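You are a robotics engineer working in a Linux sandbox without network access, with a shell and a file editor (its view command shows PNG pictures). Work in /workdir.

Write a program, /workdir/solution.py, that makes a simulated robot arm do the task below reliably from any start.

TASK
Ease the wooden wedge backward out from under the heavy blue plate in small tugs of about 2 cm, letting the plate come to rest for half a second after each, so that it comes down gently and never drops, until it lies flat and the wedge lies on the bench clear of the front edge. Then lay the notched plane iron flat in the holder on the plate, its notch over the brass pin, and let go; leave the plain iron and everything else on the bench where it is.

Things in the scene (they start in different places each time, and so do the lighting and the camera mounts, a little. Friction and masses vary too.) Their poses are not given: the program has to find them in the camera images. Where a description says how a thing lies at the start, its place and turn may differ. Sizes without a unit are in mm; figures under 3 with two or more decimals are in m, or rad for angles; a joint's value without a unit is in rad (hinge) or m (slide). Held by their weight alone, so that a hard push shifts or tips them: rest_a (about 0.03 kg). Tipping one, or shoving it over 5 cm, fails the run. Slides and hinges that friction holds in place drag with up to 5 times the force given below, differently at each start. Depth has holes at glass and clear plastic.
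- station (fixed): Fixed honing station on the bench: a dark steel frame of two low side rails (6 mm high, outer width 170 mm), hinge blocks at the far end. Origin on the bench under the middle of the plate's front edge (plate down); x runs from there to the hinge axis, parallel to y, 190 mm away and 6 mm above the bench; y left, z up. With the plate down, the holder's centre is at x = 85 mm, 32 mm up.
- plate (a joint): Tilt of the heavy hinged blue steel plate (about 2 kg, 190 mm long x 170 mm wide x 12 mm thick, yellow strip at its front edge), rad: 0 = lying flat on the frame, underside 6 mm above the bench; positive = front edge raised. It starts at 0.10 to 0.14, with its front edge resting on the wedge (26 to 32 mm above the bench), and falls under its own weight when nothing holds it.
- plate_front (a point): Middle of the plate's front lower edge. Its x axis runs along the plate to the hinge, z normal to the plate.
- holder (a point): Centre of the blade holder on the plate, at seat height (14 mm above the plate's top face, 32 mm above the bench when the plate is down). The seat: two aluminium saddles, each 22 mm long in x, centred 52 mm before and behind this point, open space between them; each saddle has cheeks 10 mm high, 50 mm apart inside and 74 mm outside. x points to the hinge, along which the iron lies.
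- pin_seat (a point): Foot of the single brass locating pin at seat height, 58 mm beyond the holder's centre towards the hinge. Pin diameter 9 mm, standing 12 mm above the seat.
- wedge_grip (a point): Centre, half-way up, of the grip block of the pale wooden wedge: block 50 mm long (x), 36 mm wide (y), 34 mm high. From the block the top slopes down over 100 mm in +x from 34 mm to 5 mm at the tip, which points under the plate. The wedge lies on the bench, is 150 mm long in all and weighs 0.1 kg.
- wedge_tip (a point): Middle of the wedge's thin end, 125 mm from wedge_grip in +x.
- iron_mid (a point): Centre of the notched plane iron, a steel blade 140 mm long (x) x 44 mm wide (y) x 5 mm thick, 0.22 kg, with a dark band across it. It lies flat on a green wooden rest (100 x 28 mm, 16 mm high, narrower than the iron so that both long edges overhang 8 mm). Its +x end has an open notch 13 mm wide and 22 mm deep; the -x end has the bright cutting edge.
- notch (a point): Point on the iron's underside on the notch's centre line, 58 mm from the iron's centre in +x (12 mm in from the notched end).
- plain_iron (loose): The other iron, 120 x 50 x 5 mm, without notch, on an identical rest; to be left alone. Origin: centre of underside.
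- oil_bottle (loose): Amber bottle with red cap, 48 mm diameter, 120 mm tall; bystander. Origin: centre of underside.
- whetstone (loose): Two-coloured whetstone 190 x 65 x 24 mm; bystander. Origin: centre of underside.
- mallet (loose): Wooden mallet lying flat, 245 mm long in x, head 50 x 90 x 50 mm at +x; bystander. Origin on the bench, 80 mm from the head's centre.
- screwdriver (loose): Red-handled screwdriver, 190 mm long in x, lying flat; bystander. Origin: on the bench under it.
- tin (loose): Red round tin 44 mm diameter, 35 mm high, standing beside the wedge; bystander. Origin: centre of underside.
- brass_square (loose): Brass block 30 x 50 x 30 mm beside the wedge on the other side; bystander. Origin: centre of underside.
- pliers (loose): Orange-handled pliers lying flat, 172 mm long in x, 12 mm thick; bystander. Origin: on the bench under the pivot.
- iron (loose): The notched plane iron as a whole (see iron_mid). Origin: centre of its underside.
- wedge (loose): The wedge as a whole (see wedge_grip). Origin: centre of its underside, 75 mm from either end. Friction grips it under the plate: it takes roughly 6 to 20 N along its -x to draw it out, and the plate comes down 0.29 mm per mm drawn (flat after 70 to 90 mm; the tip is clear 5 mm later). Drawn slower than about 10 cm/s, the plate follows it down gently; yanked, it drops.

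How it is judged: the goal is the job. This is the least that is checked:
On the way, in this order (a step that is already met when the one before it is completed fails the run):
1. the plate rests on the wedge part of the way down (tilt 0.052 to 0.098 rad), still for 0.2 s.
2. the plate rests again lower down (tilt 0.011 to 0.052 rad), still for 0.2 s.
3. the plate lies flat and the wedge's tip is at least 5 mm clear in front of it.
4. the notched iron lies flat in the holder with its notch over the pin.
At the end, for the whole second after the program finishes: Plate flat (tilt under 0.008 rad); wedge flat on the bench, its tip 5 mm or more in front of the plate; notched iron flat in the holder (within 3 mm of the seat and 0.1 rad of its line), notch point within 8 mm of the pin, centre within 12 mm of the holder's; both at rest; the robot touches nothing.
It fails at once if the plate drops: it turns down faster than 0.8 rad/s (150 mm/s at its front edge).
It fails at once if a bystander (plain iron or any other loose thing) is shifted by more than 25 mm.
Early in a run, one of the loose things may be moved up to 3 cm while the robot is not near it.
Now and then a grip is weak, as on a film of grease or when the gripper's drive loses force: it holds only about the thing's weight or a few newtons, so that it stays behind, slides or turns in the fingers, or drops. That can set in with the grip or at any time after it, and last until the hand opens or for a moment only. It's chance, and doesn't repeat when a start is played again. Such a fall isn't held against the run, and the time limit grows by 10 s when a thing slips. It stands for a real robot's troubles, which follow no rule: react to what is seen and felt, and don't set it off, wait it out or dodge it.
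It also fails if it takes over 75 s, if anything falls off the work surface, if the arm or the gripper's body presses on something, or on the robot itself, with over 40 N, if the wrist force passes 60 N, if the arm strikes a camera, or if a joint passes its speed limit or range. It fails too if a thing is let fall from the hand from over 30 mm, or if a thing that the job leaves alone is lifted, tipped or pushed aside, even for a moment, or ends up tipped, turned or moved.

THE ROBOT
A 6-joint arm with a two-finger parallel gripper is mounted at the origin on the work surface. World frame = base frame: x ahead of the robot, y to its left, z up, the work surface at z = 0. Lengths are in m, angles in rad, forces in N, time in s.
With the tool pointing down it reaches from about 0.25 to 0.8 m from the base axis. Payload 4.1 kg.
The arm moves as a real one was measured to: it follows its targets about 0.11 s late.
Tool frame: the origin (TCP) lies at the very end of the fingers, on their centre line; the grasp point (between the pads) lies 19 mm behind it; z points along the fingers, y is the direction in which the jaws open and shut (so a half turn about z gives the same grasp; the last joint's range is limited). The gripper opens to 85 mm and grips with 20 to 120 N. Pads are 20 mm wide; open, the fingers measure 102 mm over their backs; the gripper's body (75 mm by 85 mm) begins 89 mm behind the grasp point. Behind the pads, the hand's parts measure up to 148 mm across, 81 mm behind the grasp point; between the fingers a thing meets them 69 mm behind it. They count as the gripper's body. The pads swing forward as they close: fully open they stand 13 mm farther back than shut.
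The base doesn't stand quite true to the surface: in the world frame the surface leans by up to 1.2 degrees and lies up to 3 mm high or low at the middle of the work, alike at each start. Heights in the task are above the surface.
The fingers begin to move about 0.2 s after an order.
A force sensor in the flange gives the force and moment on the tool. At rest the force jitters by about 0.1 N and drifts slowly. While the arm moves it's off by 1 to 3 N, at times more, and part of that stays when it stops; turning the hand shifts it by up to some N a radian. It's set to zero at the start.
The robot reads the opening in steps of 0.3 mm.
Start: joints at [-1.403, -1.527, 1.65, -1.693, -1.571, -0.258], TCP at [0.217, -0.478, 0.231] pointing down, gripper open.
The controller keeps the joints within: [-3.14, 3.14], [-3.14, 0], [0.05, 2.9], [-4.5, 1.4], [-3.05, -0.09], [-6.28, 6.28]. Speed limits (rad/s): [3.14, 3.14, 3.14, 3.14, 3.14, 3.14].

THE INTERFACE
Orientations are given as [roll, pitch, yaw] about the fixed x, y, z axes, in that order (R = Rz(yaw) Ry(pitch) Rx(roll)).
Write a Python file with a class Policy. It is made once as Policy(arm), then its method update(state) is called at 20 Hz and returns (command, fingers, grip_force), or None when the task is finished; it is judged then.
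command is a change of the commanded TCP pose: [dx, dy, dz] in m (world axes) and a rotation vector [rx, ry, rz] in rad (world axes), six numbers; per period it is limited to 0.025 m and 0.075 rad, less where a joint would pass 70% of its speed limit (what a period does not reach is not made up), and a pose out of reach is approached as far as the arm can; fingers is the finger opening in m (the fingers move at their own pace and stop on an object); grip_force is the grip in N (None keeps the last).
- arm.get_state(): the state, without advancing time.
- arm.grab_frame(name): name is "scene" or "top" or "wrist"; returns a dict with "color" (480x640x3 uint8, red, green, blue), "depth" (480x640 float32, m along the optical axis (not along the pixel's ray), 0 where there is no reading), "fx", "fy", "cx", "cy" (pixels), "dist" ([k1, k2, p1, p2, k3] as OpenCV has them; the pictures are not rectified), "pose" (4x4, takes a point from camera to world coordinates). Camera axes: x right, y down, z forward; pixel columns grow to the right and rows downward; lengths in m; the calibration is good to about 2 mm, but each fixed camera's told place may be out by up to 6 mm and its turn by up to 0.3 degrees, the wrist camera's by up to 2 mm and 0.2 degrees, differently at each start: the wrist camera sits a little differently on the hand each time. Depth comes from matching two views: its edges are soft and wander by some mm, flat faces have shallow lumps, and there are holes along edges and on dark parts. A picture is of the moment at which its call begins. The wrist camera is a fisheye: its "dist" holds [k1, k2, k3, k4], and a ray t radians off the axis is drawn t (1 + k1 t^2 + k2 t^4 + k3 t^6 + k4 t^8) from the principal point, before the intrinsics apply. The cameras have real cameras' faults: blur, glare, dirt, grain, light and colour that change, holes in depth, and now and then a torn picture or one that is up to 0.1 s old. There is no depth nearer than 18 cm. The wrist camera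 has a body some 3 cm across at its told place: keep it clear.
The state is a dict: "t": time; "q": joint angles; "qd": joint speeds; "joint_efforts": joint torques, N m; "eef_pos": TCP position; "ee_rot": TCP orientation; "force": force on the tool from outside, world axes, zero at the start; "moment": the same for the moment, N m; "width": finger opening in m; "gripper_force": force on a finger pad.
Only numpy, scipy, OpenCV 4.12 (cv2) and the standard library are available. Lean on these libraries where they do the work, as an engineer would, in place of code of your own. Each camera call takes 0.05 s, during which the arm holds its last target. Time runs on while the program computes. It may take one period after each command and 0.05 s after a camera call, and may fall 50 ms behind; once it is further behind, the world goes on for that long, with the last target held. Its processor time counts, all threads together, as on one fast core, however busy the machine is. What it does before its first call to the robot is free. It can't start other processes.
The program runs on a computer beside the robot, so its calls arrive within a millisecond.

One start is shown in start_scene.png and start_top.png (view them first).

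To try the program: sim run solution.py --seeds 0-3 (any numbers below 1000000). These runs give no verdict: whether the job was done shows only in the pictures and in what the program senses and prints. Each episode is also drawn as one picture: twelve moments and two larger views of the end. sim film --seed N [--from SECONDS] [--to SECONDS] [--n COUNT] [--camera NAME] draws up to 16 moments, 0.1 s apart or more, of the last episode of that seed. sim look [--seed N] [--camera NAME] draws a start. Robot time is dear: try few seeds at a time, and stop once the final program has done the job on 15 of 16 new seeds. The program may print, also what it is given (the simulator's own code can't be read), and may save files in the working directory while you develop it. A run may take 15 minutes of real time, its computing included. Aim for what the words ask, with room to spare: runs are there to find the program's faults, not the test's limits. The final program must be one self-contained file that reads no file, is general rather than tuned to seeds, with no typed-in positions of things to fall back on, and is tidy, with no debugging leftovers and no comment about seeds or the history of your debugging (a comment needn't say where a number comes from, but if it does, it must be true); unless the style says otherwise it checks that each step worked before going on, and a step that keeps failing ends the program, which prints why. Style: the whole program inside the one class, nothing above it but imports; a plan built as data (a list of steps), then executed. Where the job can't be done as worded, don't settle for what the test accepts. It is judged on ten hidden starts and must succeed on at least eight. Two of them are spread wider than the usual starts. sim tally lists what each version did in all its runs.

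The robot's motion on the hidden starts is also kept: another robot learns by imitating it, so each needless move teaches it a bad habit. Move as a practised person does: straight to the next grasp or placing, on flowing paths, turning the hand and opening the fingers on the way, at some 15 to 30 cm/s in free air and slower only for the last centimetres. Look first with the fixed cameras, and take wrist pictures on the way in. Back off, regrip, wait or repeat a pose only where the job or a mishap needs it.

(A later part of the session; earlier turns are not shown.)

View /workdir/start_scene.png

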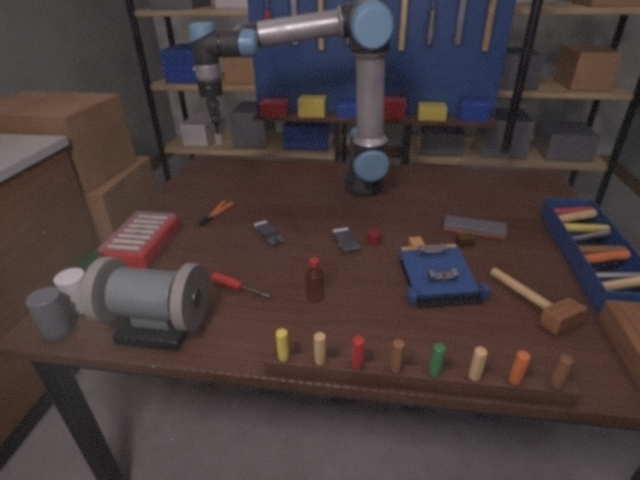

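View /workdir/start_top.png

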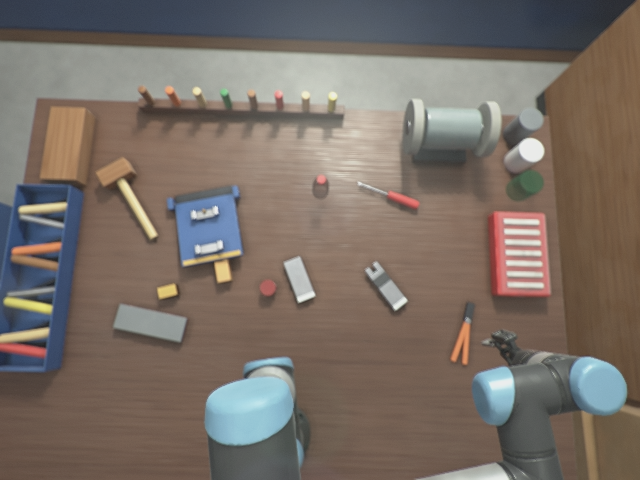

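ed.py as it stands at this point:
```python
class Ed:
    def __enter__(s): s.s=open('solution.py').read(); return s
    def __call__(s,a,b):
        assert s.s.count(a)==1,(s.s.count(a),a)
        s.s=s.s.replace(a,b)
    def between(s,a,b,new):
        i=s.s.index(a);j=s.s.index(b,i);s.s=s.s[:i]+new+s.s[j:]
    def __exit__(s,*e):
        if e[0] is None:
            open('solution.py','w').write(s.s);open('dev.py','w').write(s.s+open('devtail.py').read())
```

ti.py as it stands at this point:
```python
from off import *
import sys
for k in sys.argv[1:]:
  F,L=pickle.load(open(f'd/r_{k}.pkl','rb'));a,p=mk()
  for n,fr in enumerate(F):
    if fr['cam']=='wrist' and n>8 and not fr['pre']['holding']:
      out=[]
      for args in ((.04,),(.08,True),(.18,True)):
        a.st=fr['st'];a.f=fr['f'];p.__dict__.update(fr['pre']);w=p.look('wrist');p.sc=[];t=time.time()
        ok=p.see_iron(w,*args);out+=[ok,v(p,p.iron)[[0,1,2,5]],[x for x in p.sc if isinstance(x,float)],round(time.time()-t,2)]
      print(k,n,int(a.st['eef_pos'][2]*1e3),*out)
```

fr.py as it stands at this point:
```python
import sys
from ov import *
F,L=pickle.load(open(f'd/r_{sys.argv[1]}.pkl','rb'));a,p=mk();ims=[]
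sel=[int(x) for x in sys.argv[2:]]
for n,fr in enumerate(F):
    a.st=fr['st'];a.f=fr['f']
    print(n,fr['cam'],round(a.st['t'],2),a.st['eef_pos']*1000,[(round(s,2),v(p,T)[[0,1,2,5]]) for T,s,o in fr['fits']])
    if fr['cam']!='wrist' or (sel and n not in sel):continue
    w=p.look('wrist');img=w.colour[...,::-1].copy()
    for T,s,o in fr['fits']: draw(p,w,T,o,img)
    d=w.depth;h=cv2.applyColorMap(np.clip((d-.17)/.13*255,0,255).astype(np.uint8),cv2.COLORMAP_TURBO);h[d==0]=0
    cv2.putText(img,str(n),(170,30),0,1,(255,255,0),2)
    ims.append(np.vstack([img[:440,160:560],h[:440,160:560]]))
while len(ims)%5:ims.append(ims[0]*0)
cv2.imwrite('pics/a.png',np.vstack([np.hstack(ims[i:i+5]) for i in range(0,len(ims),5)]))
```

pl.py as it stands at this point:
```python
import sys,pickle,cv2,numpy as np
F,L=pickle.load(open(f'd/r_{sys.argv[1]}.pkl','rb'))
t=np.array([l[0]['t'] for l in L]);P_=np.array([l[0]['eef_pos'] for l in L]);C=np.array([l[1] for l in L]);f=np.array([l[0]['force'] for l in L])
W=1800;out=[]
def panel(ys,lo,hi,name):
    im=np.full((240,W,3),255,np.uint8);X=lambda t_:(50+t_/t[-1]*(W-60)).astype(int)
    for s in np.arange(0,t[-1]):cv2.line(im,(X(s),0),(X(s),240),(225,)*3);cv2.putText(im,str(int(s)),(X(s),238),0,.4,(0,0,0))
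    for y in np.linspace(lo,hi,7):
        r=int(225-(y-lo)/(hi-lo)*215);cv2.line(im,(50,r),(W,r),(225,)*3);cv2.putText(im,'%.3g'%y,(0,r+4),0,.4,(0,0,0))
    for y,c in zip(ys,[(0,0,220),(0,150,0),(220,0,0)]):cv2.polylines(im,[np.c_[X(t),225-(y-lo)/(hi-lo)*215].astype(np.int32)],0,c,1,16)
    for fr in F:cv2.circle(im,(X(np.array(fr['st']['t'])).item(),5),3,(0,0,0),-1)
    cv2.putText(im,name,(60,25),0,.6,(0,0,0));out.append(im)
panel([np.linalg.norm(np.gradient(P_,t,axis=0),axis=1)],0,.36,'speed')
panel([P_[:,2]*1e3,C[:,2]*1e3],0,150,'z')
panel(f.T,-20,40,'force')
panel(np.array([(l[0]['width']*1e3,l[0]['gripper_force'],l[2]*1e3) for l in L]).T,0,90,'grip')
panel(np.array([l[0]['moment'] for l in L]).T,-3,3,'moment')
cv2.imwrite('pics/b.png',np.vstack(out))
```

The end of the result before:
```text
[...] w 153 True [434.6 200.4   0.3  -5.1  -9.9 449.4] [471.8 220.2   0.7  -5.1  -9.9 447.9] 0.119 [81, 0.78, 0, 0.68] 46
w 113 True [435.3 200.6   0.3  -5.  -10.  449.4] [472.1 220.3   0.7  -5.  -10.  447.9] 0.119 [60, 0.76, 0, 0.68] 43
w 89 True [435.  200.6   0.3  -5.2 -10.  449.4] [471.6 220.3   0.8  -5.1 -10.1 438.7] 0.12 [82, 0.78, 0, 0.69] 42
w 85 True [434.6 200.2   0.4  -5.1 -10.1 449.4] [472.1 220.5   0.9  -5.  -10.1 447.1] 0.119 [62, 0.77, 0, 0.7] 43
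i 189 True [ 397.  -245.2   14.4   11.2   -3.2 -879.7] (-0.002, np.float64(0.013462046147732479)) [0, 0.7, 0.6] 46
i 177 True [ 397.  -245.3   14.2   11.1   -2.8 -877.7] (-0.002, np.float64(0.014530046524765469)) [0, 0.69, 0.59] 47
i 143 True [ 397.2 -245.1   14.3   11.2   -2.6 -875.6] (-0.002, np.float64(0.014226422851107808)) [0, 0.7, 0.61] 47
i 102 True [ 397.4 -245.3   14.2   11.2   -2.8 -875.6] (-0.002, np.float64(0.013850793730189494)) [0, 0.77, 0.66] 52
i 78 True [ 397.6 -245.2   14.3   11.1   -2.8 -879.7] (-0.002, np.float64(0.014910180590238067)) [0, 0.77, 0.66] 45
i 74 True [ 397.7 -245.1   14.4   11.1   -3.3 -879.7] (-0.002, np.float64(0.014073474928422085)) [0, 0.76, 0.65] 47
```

```bash
cd /workdir; python3 - <<'E'
from ed import Ed
with Ed() as r:
    r('''along=0.005, across=0.005, turn=0.05):
        """Slide and turn a pose in its own plane until its edges lie on edges in colour and depth.

        Returns the pose and a score, near 1 if all edges in the picture show in both.
''','''along=0.005, across=0.005, turn=0.05, share=1.0):
        """Slide and turn a pose in its own plane until its edges lie on edges in colour and depth.

        Returns the pose and a score, near 1 if the edges show in both and at least `share`
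        of them are in the picture.
''')
    r('''        if shown.sum() < 0.25 * len(shown):
''','''        if shown.mean() < 0.25:
''')
    r('''        return pose @ self.shift(*(centre + [*best[:2], 0]), yaw=best[2]) @ self.shift(*-centre), scores.max()''',
      '''        fitted = pose @ self.shift(*(centre + [*best[:2], 0]), yaw=best[2]) @ self.shift(*-centre)
        return fitted, scores.max() * min(1, shown.mean() / share)''')
    r("self.PLATE_EDGES, turn=0.03)","self.PLATE_EDGES, turn=0.03, share=0.4)")
    r('''        return max((self.fit_edges(view, pose, self.IRON_EDGES, along=0.013) for pose in poses), key=lambda fit: fit[1])
''','''        fits = [self.fit_edges(view, pose, self.IRON_EDGES, along=0.013) for pose in poses]
        iron, score = max(fits, key=lambda fit: fit[1])
        _, as_plain_iron = self.fit_edges(view, iron, self.PLAIN_IRON_EDGES, along=0.013, turn=0.02)
        return iron, score if score > as_plain_iron else 0.0
''')
    r("    PLATE_EDGES =","    PLAIN_IRON_EDGES = [(5, [(-60, -25), (60, -25), (60, 25), (-60, 25), (-60, -25)])]\n    PLATE_EDGES =")
    r("(abs(abs(y) - 0.033) < 0.007)","(abs(abs(y) - 0.034) < 0.006)")
    r("0.014], 95))","0.014], 90))")
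    r("-np.clip(room, 0, self.IRON_DEPTH))","-np.clip(room - 0.003, 0, self.IRON_DEPTH))")
    r("self.iron_spot[1] > self.IRON_DEPTH:","self.iron_spot[1] > 0.009:")
    r("-0.003), feel=0.006)","-0.003), feel=0.009)")
E
python3 ti.py 913 8170 | cut -c1-250 | head -6
cat > hookA.py <<'E'
    def hook(s,st,r):
        if r is None: return r
        if not hasattr(s,'h'):
            s.h={}
        cmd,o,g=r
        if s.holding==.036: s.h.setdefault('w',st['t'])
        if s.holding==.044: s.h.setdefault('i',st['t'])
        if 'w' in s.h and WS[0]<st['t']-s.h['w']<WS[1]: o=.039
        if 'i' in s.h and IS[0]<st['t']-s.h['i']<IS[1]: o=IO
        return cmd,o,g
E
(cat dev.py hookA.py; echo "WS=(.9,1.8);IS=(.9,1.1);IO=.052") > tA.py; (cat dev.py hookA.py; echo "WS=(2.1,2.8);IS=(1.9,2.1);IO=.052") > tB.py; sim run tA.py --seeds 6-7;  sim run tB.py --seeds 8-9
```

```text
913 10 100 True [ 397.3 -245.4   14.2 -879.5] [0.75, 0.66, 0.42] 0.06 True [ 396.2 -244.7   14.2 -878.3] [0.56, 0.6, 0.42, 0.19, 0.16, 0.21, 0.2, 0.2, 0.28] 0.28 True [ 396.2 -244.7   14.2 -878.3] [0.56, 0.6, 0.42, 0.25, 0.21, 0.25, 0.19, 0.16, 0.21]
913 11 85 True [ 397.1 -245.1   14.1 -879.5] [0.82, 0.72, 0.42] 0.06 True [ 396.1 -244.7   14.1 -878.3] [0.62, 0.66, 0.41, 0.18, 0.17, 0.2, 0.16, 0.18, 0.18] 0.28 True [ 396.1 -244.7   14.1 -878.3] [0.62, 0.66, 0.41, 0.25, 0.21, 0.28, 0.18, 0.17, 0.2
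913 14 103 True [546.4 256.1  34.5 452.3] [0.73, 0.63, 0.45] 0.06 True [546.1 256.   34.5 454.1] [0.72, 0.62, 0.46, 0.69, 0.6, 0.46, 0.34, 0.31, 0.39] 0.28 True [546.1 256.   34.5 454.1] [0.72, 0.62, 0.46, 0.69, 0.6, 0.46, 0.34, 0.31, 0.39] 0.42
8170 13 106 True [ 401.9 -158.3   15.5  -72.3] [0.55, 0.49, 0.33] 0.06 True [ 402.  -158.3   15.5  -69.3] [0.51, 0.41, 0.32, 0.48, 0.55, 0.33, 0.18, 0.21, 0.21] 0.28 True [ 402.  -158.3   15.5  -69.3] [0.51, 0.41, 0.32, 0.48, 0.55, 0.33, 0.2, 0.17, 0
8170 14 91 True [ 401.7 -158.3   15.5  -72.3] [0.64, 0.56, 0.38] 0.04 True [ 401.8 -158.2   15.5  -75.5] [0.54, 0.47, 0.38, 0.56, 0.64, 0.38, 0.15, 0.18, 0.21] 0.2 True [ 401.8 -158.2   15.5  -75.5] [0.54, 0.47, 0.38, 0.15, 0.13, 0.19, 0.56, 0.64, 0.
8170 15 158 True [ 402.1 -158.3   15.7  -72.3] [0.63, 0.54, 0.33] 0.04 True [ 402.1 -158.2   15.7  -73.4] [0.54, 0.46, 0.33, 0.52, 0.61, 0.34, 0.16, 0.16, 0.18] 0.19 True [ 402.1 -158.2   15.7  -73.4] [0.54, 0.46, 0.33, 0.52, 0.61, 0.34, 0.22, 0.16, 
seed 6: ran (34.63 s, 2.92 s of it while the program computed)
  peaks (forces smoothed over 0.04 s; joint_speed as a share of its limit): {'wrist_N': 14.29, 'joint_speed': 0.25}
  printed:
      7.3 s  the wedge slipped 19 mm; taking a new grip
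     19.2 s  could not lay the iron in the holder: it slipped out of the fingers
     22.3 s  could not grip the iron: the iron is not to be seen
     26.2 s  could not grip the iron: the iron is not to be seen
     29.7 s  could not grip the iron: the iron is not to be seen
     33.2 s  could not grip the iron: the iron is not to be seen
     33.3 s  giving up: 'grip the iron' failed 4 times
    d/r_9652.pkl
seed 7: ran (28.39 s, 0.39 s of it while the program computed)
  peaks (forces smoothed over 0.04 s; joint_speed as a share of its limit): {'wrist_N': 15.15, 'joint_speed': 0.23}
  printed:
      7.1 s  the wedge slipped 18 mm; taking a new grip
     19.3 s  could not lay the iron in the holder: it slipped out of the fingers
     27.0 s  iron seated: notch -0.8 mm along and -0.2 mm across from the pin, 0.3 mm high, 0.012 rad off
     27.0 s  done
    d/r_8646.pkl
seed 6 drawn, picture: /workdir/pics/film_18_6.png
seed 7 drawn, picture: /workdir/pics/film_18_7.png
2 run
seed 8: ran (30.27 s, 0.53 s of it while the program computed)
  peaks (forces smoothed over 0.04 s; joint_speed as a share of its limit): {'wrist_N': 24.5, 'joint_speed': 0.25}
  printed:
      4.9 s  could not ease the wedge out: the hand met something
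     21.0 s  could not lay the iron in the holder: it slipped out of the fingers
     28.9 s  iron seated: notch -0.9 mm along and -0.3 mm across from the pin, 0.2 mm high, 0.010 rad off
     28.9 s  done
    d/r_9894.pkl
seed 9: ran (22.09 s, 0.59 s of it while the program computed)
  peaks (forces smoothed over 0.04 s; joint_speed as a share of its limit): {'wrist_N': 17.79, 'joint_speed': 0.25}
  printed:
      8.3 s  the wedge slipped 10 mm; taking a new grip
     19.5 s  could not lay the iron in the holder: it slipped out of the fingers
     20.6 s  done
    d/r_738.pkl
seed 8 drawn, picture: /workdir/pics/film_20_8.png
seed 9 drawn, picture: /workdir/pics/film_20_9.png
2 run
```

```bash
cd /workdir; python3 - <<'E'
import cv2,numpy as np,pickle
cv2.imwrite('pics/c.png',np.vstack([np.hstack([cv2.imread(f'pics/film_{a}.png')[675:] for a in r]) for r in (('18_6','18_7'),('20_8','20_9'))]))
np.set_printoptions(precision=1,suppress=True)
F,L=pickle.load(open('/workdir/d/r_9894.pkl','rb'))
for st,c,o in L:
    if 4.2<st['t']<5.3:print(round(st['t'],2),st['eef_pos']*1000,c[:3]*1000,st['force'],st['moment'],round(st['width']*1000,1),round(st['gripper_force']))
E
python3 fr.py 9652 9 10 11 12 13 | cut -c1-300|head -20; python3 pl.py 8646; python3 fr.py 9894 1 | head -8; python3 fr.py 9652 9 10 11 12 13 >/dev/null
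```

View /workdir/pics/c.png

View /workdir/pics/b.png

```text
4.22 [419.2 111.7  11. ] [419.4 111.7   9.1] [7.4 3.  0.3] [ 0.   0.  -0.1] 59.9 0
4.28 [419.2 111.7   9.9] [419.4 111.7   9.1] [ 8.   3.1 -0.2] [-0.   0.  -0.1] 59.9 0
4.33 [419.3 111.7   9.4] [419.4 111.7   9.1] [8.1 2.5 0.3] [-0.  0. -0.] 54.0 0
4.38 [419.3 111.7   9.2] [419.4 111.7   9.1] [7.8 2.5 0.3] [-0.   0.  -0.1] 46.5 0
4.42 [419.3 111.7   9.1] [419.4 111.7   9.1] [7.7 2.6 0.5] [ 0.  0. -0.] 39.1 0
4.47 [419.6 111.5   9.3] [419.4 111.7   9.1] [4.1 0.9 9. ] [-0.5  1.2 -0.1] 35.0 20
4.53 [419.6 111.5   9.4] [419.4 111.7   9.1] [ 4.   0.1 10. ] [-0.6  1.2 -0.1] 34.4 29
4.58 [419.6 111.5   9.5] [419.4 111.7   9.1] [ 1.9  0.4 13.4] [-0.6  1.6 -0.1] 33.9 39
4.62 [419.6 111.5   9.6] [419.3 111.7   9.2] [ 0.7 -0.2 16.3] [-0.6  2.1 -0. ] 33.4 49
4.67 [419.6 111.5   9.6] [419.  111.5   9.2] [ 0.8 -0.1 16. ] [-0.6  2.  -0.1] 33.4 49
4.72 [419.7 111.5   9.5] [418.2 111.    9.2] [6.3 1.1 6.6] [-0.5  0.3 -0.2] 33.2 51
4.78 [419.5 111.4   9.4] [416.8 110.    9.2] [9.5 1.4 0.1] [-0.4 -0.6 -0.2] 35.5 11
4.83 [419.1 111.2   9.4] [414.8 108.7   9.2] [10.   2.   0.1] [-0.3 -0.6 -0.2] 35.5 11
4.88 [418.1 110.6   9.3] [412.4 107.2   9.1] [10.1  1.6  0.2] [-0.3 -0.5 -0.1] 35.5 9
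4.92 [416.8 109.7   9.3] [416.8 109.7   9.3] [ 1.4  5.9 47.9] [ 1.   1.8 -0.2] 33.7 41
4.97 [415.6 108.9   9.7] [416.8 109.7   9.3] [9. 4. 7.] [ 0.5 -0.7 -0.1] 33.2 53
5.03 [415.6 108.8   9.7] [416.8 109.7   9.3] [-2.3 -0.3 19.2] [-0.7  2.9 -0.1] 33.2 54
5.08 [416.  108.9   9.7] [416.8 109.7   9.3] [-4.9 -2.6 20.9] [-1.4  3.6  0. ] 33.2 54
5.12 [416.4 109.1   9.7] [416.8 109.7   9.3] [-4.3 -3.1 20.3] [-1.5  3.5  0. ] 33.2 54
5.17 [416.6 109.1   9.8] [416.8 109.7   9.3] [-4.  -3.5 20.6] [-1.6  3.5 -0. ] 33.2 54
5.22 [416.7 109.2   9.7] [416.8 109.7   9.3] [-4.  -3.4 20.9] [-1.6  3.5 -0. ] 33.2 54
5.28 [416.7 109.2   9.8] [416.8 109.7   9.3] [-4.  -3.4 20.3] [-1.6  3.4 -0. ] 33.2 54
0 top 0.05 [ 216.8 -478.1  231.2] []
1 wrist 3.21 [499.6 125.  125.7] [(0.72, array([502.4, 124.8,   1.8, 321.8])), (0.72, array([543.9, 127.4,  26. , 326.2]))]
2 wrist 3.41 [500.9 126.7 108.5] [(0.77, array([504. , 125.7,   1.8, 327.3])), (0.71, array([544.1, 127. ,  26. , 326.3]))]
3 wrist 5.56 [484.9 119.2  10.9] [(0.75, array([484.1, 119. ,   1.5, 327.2]))]
4 wrist 6.86 [465.6 112.6  10.6] [(0.47, array([483.9, 118.8,   1.7, 327.3]))]
5 wrist 9.36 [465.  112.4  10.3] [(0.67, array([464.6, 112.2,   1.4, 327.2]))]
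6 wrist 10.66 [445.9 105.9  10. ] [(0.73, array([445.6, 105.8,   1.1, 327.2]))]
7 wrist 11.96 [426.7  99.4   9.7] [(0.73, array([426.2,  99.2,   0.8, 327.2]))]
8 wrist 13.26 [407.6  92.9   9.4] [(0.68, array([407.4,  92.8,   0.5, 327.1]))]
9 scene 13.76 [407.6  92.9   9.4] []
10 top 13.86 [407.6  92.9   9.4] []
11 wrist 16.36 [ 371.1 -366.2  101.5] [(0.71, array([ 369.5, -366.9,   13.9,  396.8])), (0.62, array([  369.5,  -366.9,    13.9, -2742.8])), (0.42, array([ 361. , -373.5,   13.8,  396.8]))]
12 wrist 16.56 [ 370.7 -368.9   85.7] [(0.74, array([ 369.9, -366.7,   13.8,  396.8])), (0.63, array([  369.5,  -366.8,    13.8, -2744.8])), (0.43, array([ 360.7, -373.6,   13.7,  396.8]))]
13 wrist 20.11 [ 423.7 -209.9  119.1] [(0.42, array([ 448.2, -130. ,   15.8,  148.9])), (0.37, array([  448.5,  -130. ,    15.8, -2994.8])), (0.76, array([ 438.8, -134.6,   15.7,  148.9])), (0.18, array([ 425.8, -131. ,   15.6, 3072.3])), (0.17, array([ 427.9, -133. ,   15.6,   -9.3])), (0.23, array
14 wrist 20.33 [ 422.7 -211.1  118.6] [(0.41, array([ 448.4, -130.1,   15.8,  150.9])), (0.38, array([  448.5,  -130. ,    15.8, -2992.7])), (0.79, array([ 438.9, -134.4,   15.7,  150.9])), (0.19, array([ 427.5, -134.8,   15.6, 3136.4])), (0.17, array([ 427.9, -130.2,   15.7,  -11.4])), (0.25, array
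15 wrist 21.72 [ 421.7 -211.6  238.5] [(0.34, array([ 449.4, -129.8,   15.7,  148.9])), (0.29, array([  447.1,  -130.2,    15.7, -2992.7])), (0.56, array([ 437.6, -134.8,   15.6,  151.4])), (0.2, array([ 427.7, -133.9,   15.6, 3124.1])), (0.17, array([ 414.9, -133. ,   15.5,  -21.4])), (0.24, array(
16 wrist 21.98 [ 421.7 -211.5  238.6] [(0.34, array([ 448.8, -129.8,   15.8,  155. ])), (0.31, array([  447.3,  -130.2,    15.8, -2988.6])), (0.61, array([ 438.3, -134.8,   15.7,  152.4])), (0.21, array([ 428.2, -129.2,   15.6, 3126.1])), (0.18, array([ 428.1, -129.7,   15.6,   -5.2])), (0.26, array
17 wrist 23.71 [ 422.6 -211.   119.2] [(0.4, array([ 448.7, -129.8,   15.8,  148.9])), (0.37, array([  447.8,  -129.9,    15.8, -2994.8])), (0.73, array([ 438.7, -134.3,   15.7,  154. ])), (0.18, array([ 428.1, -128.8,   15.6, 3114.1])), (0.16, array([ 427.9, -128.9,   15.6,  -23.4])), (0.22, array(
18 wrist 23.97 [ 422.6 -211.   118.6] [(0.42, array([ 448.4, -130. ,   15.8,  148.9])), (0.37, array([  448.5,  -129.9,    15.8, -2992.7])), (0.79, array([ 438.9, -134.3,   15.7,  151.4])), (0.2, array([ 427.3, -139.1,   15.6, 3120. ])), (0.19, array([ 427.5, -139. ,   15.6,  -15.4])), (0.23, array(
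19 wrist 25.42 [ 421.7 -211.5  238.6] [(0.32, array([ 449.7, -129.8,   15.8,  150.9])), (0.28, array([  447.1,  -130.2,    15.7, -2988.6])), (0.57, array([ 438.3, -134.7,   15.6,  153.5])), (0.21, array([ 427.7, -133.2,   15.6, 3124.1])), (0.18, array([ 427.9, -133.3,   15.6,  -19.5])), (0.23, array
0 top 0.05 [ 216.8 -478.1  231.2] []
1 wrist 3.12 [421.8 104.4 127.6] [(0.73, array([417.1, 110.1,   0.2, 569.9])), (0.65, array([452.7, 138.1,  22.6, 572.9]))]
2 wrist 3.33 [422.6 107.9 112.3] [(0.68, array([419.5, 111.7,   0.1, 580.8])), (0.65, array([452.7, 138. ,  22.6, 573.1]))]
3 wrist 6.53 [419.5 111.7 123.6] [(0.71, array([416.2, 109.9,   0.1, 580.8])), (0.65, array([452.7, 138. ,  22.5, 573.1]))]
4 wrist 6.72 [419.4 111.5 107.8] [(0.68, array([416.6, 109.7,   0.1, 580.8])), (0.67, array([452.8, 138.1,  22.4, 569.7]))]
5 wrist 8.78 [401.1  99.4   9.5] [(0.65, array([401.9, 100.2,  -0.1, 580.8]))]
6 wrist 10.07 [385.   88.8   9.2] [(0.73, array([385.9,  89.7,  -0.3, 580.8]))]
7 wrist 11.38 [368.8  78.2   9. ] [(0.74, array([369.6,  79. ,  -0.6, 580.8]))]
```

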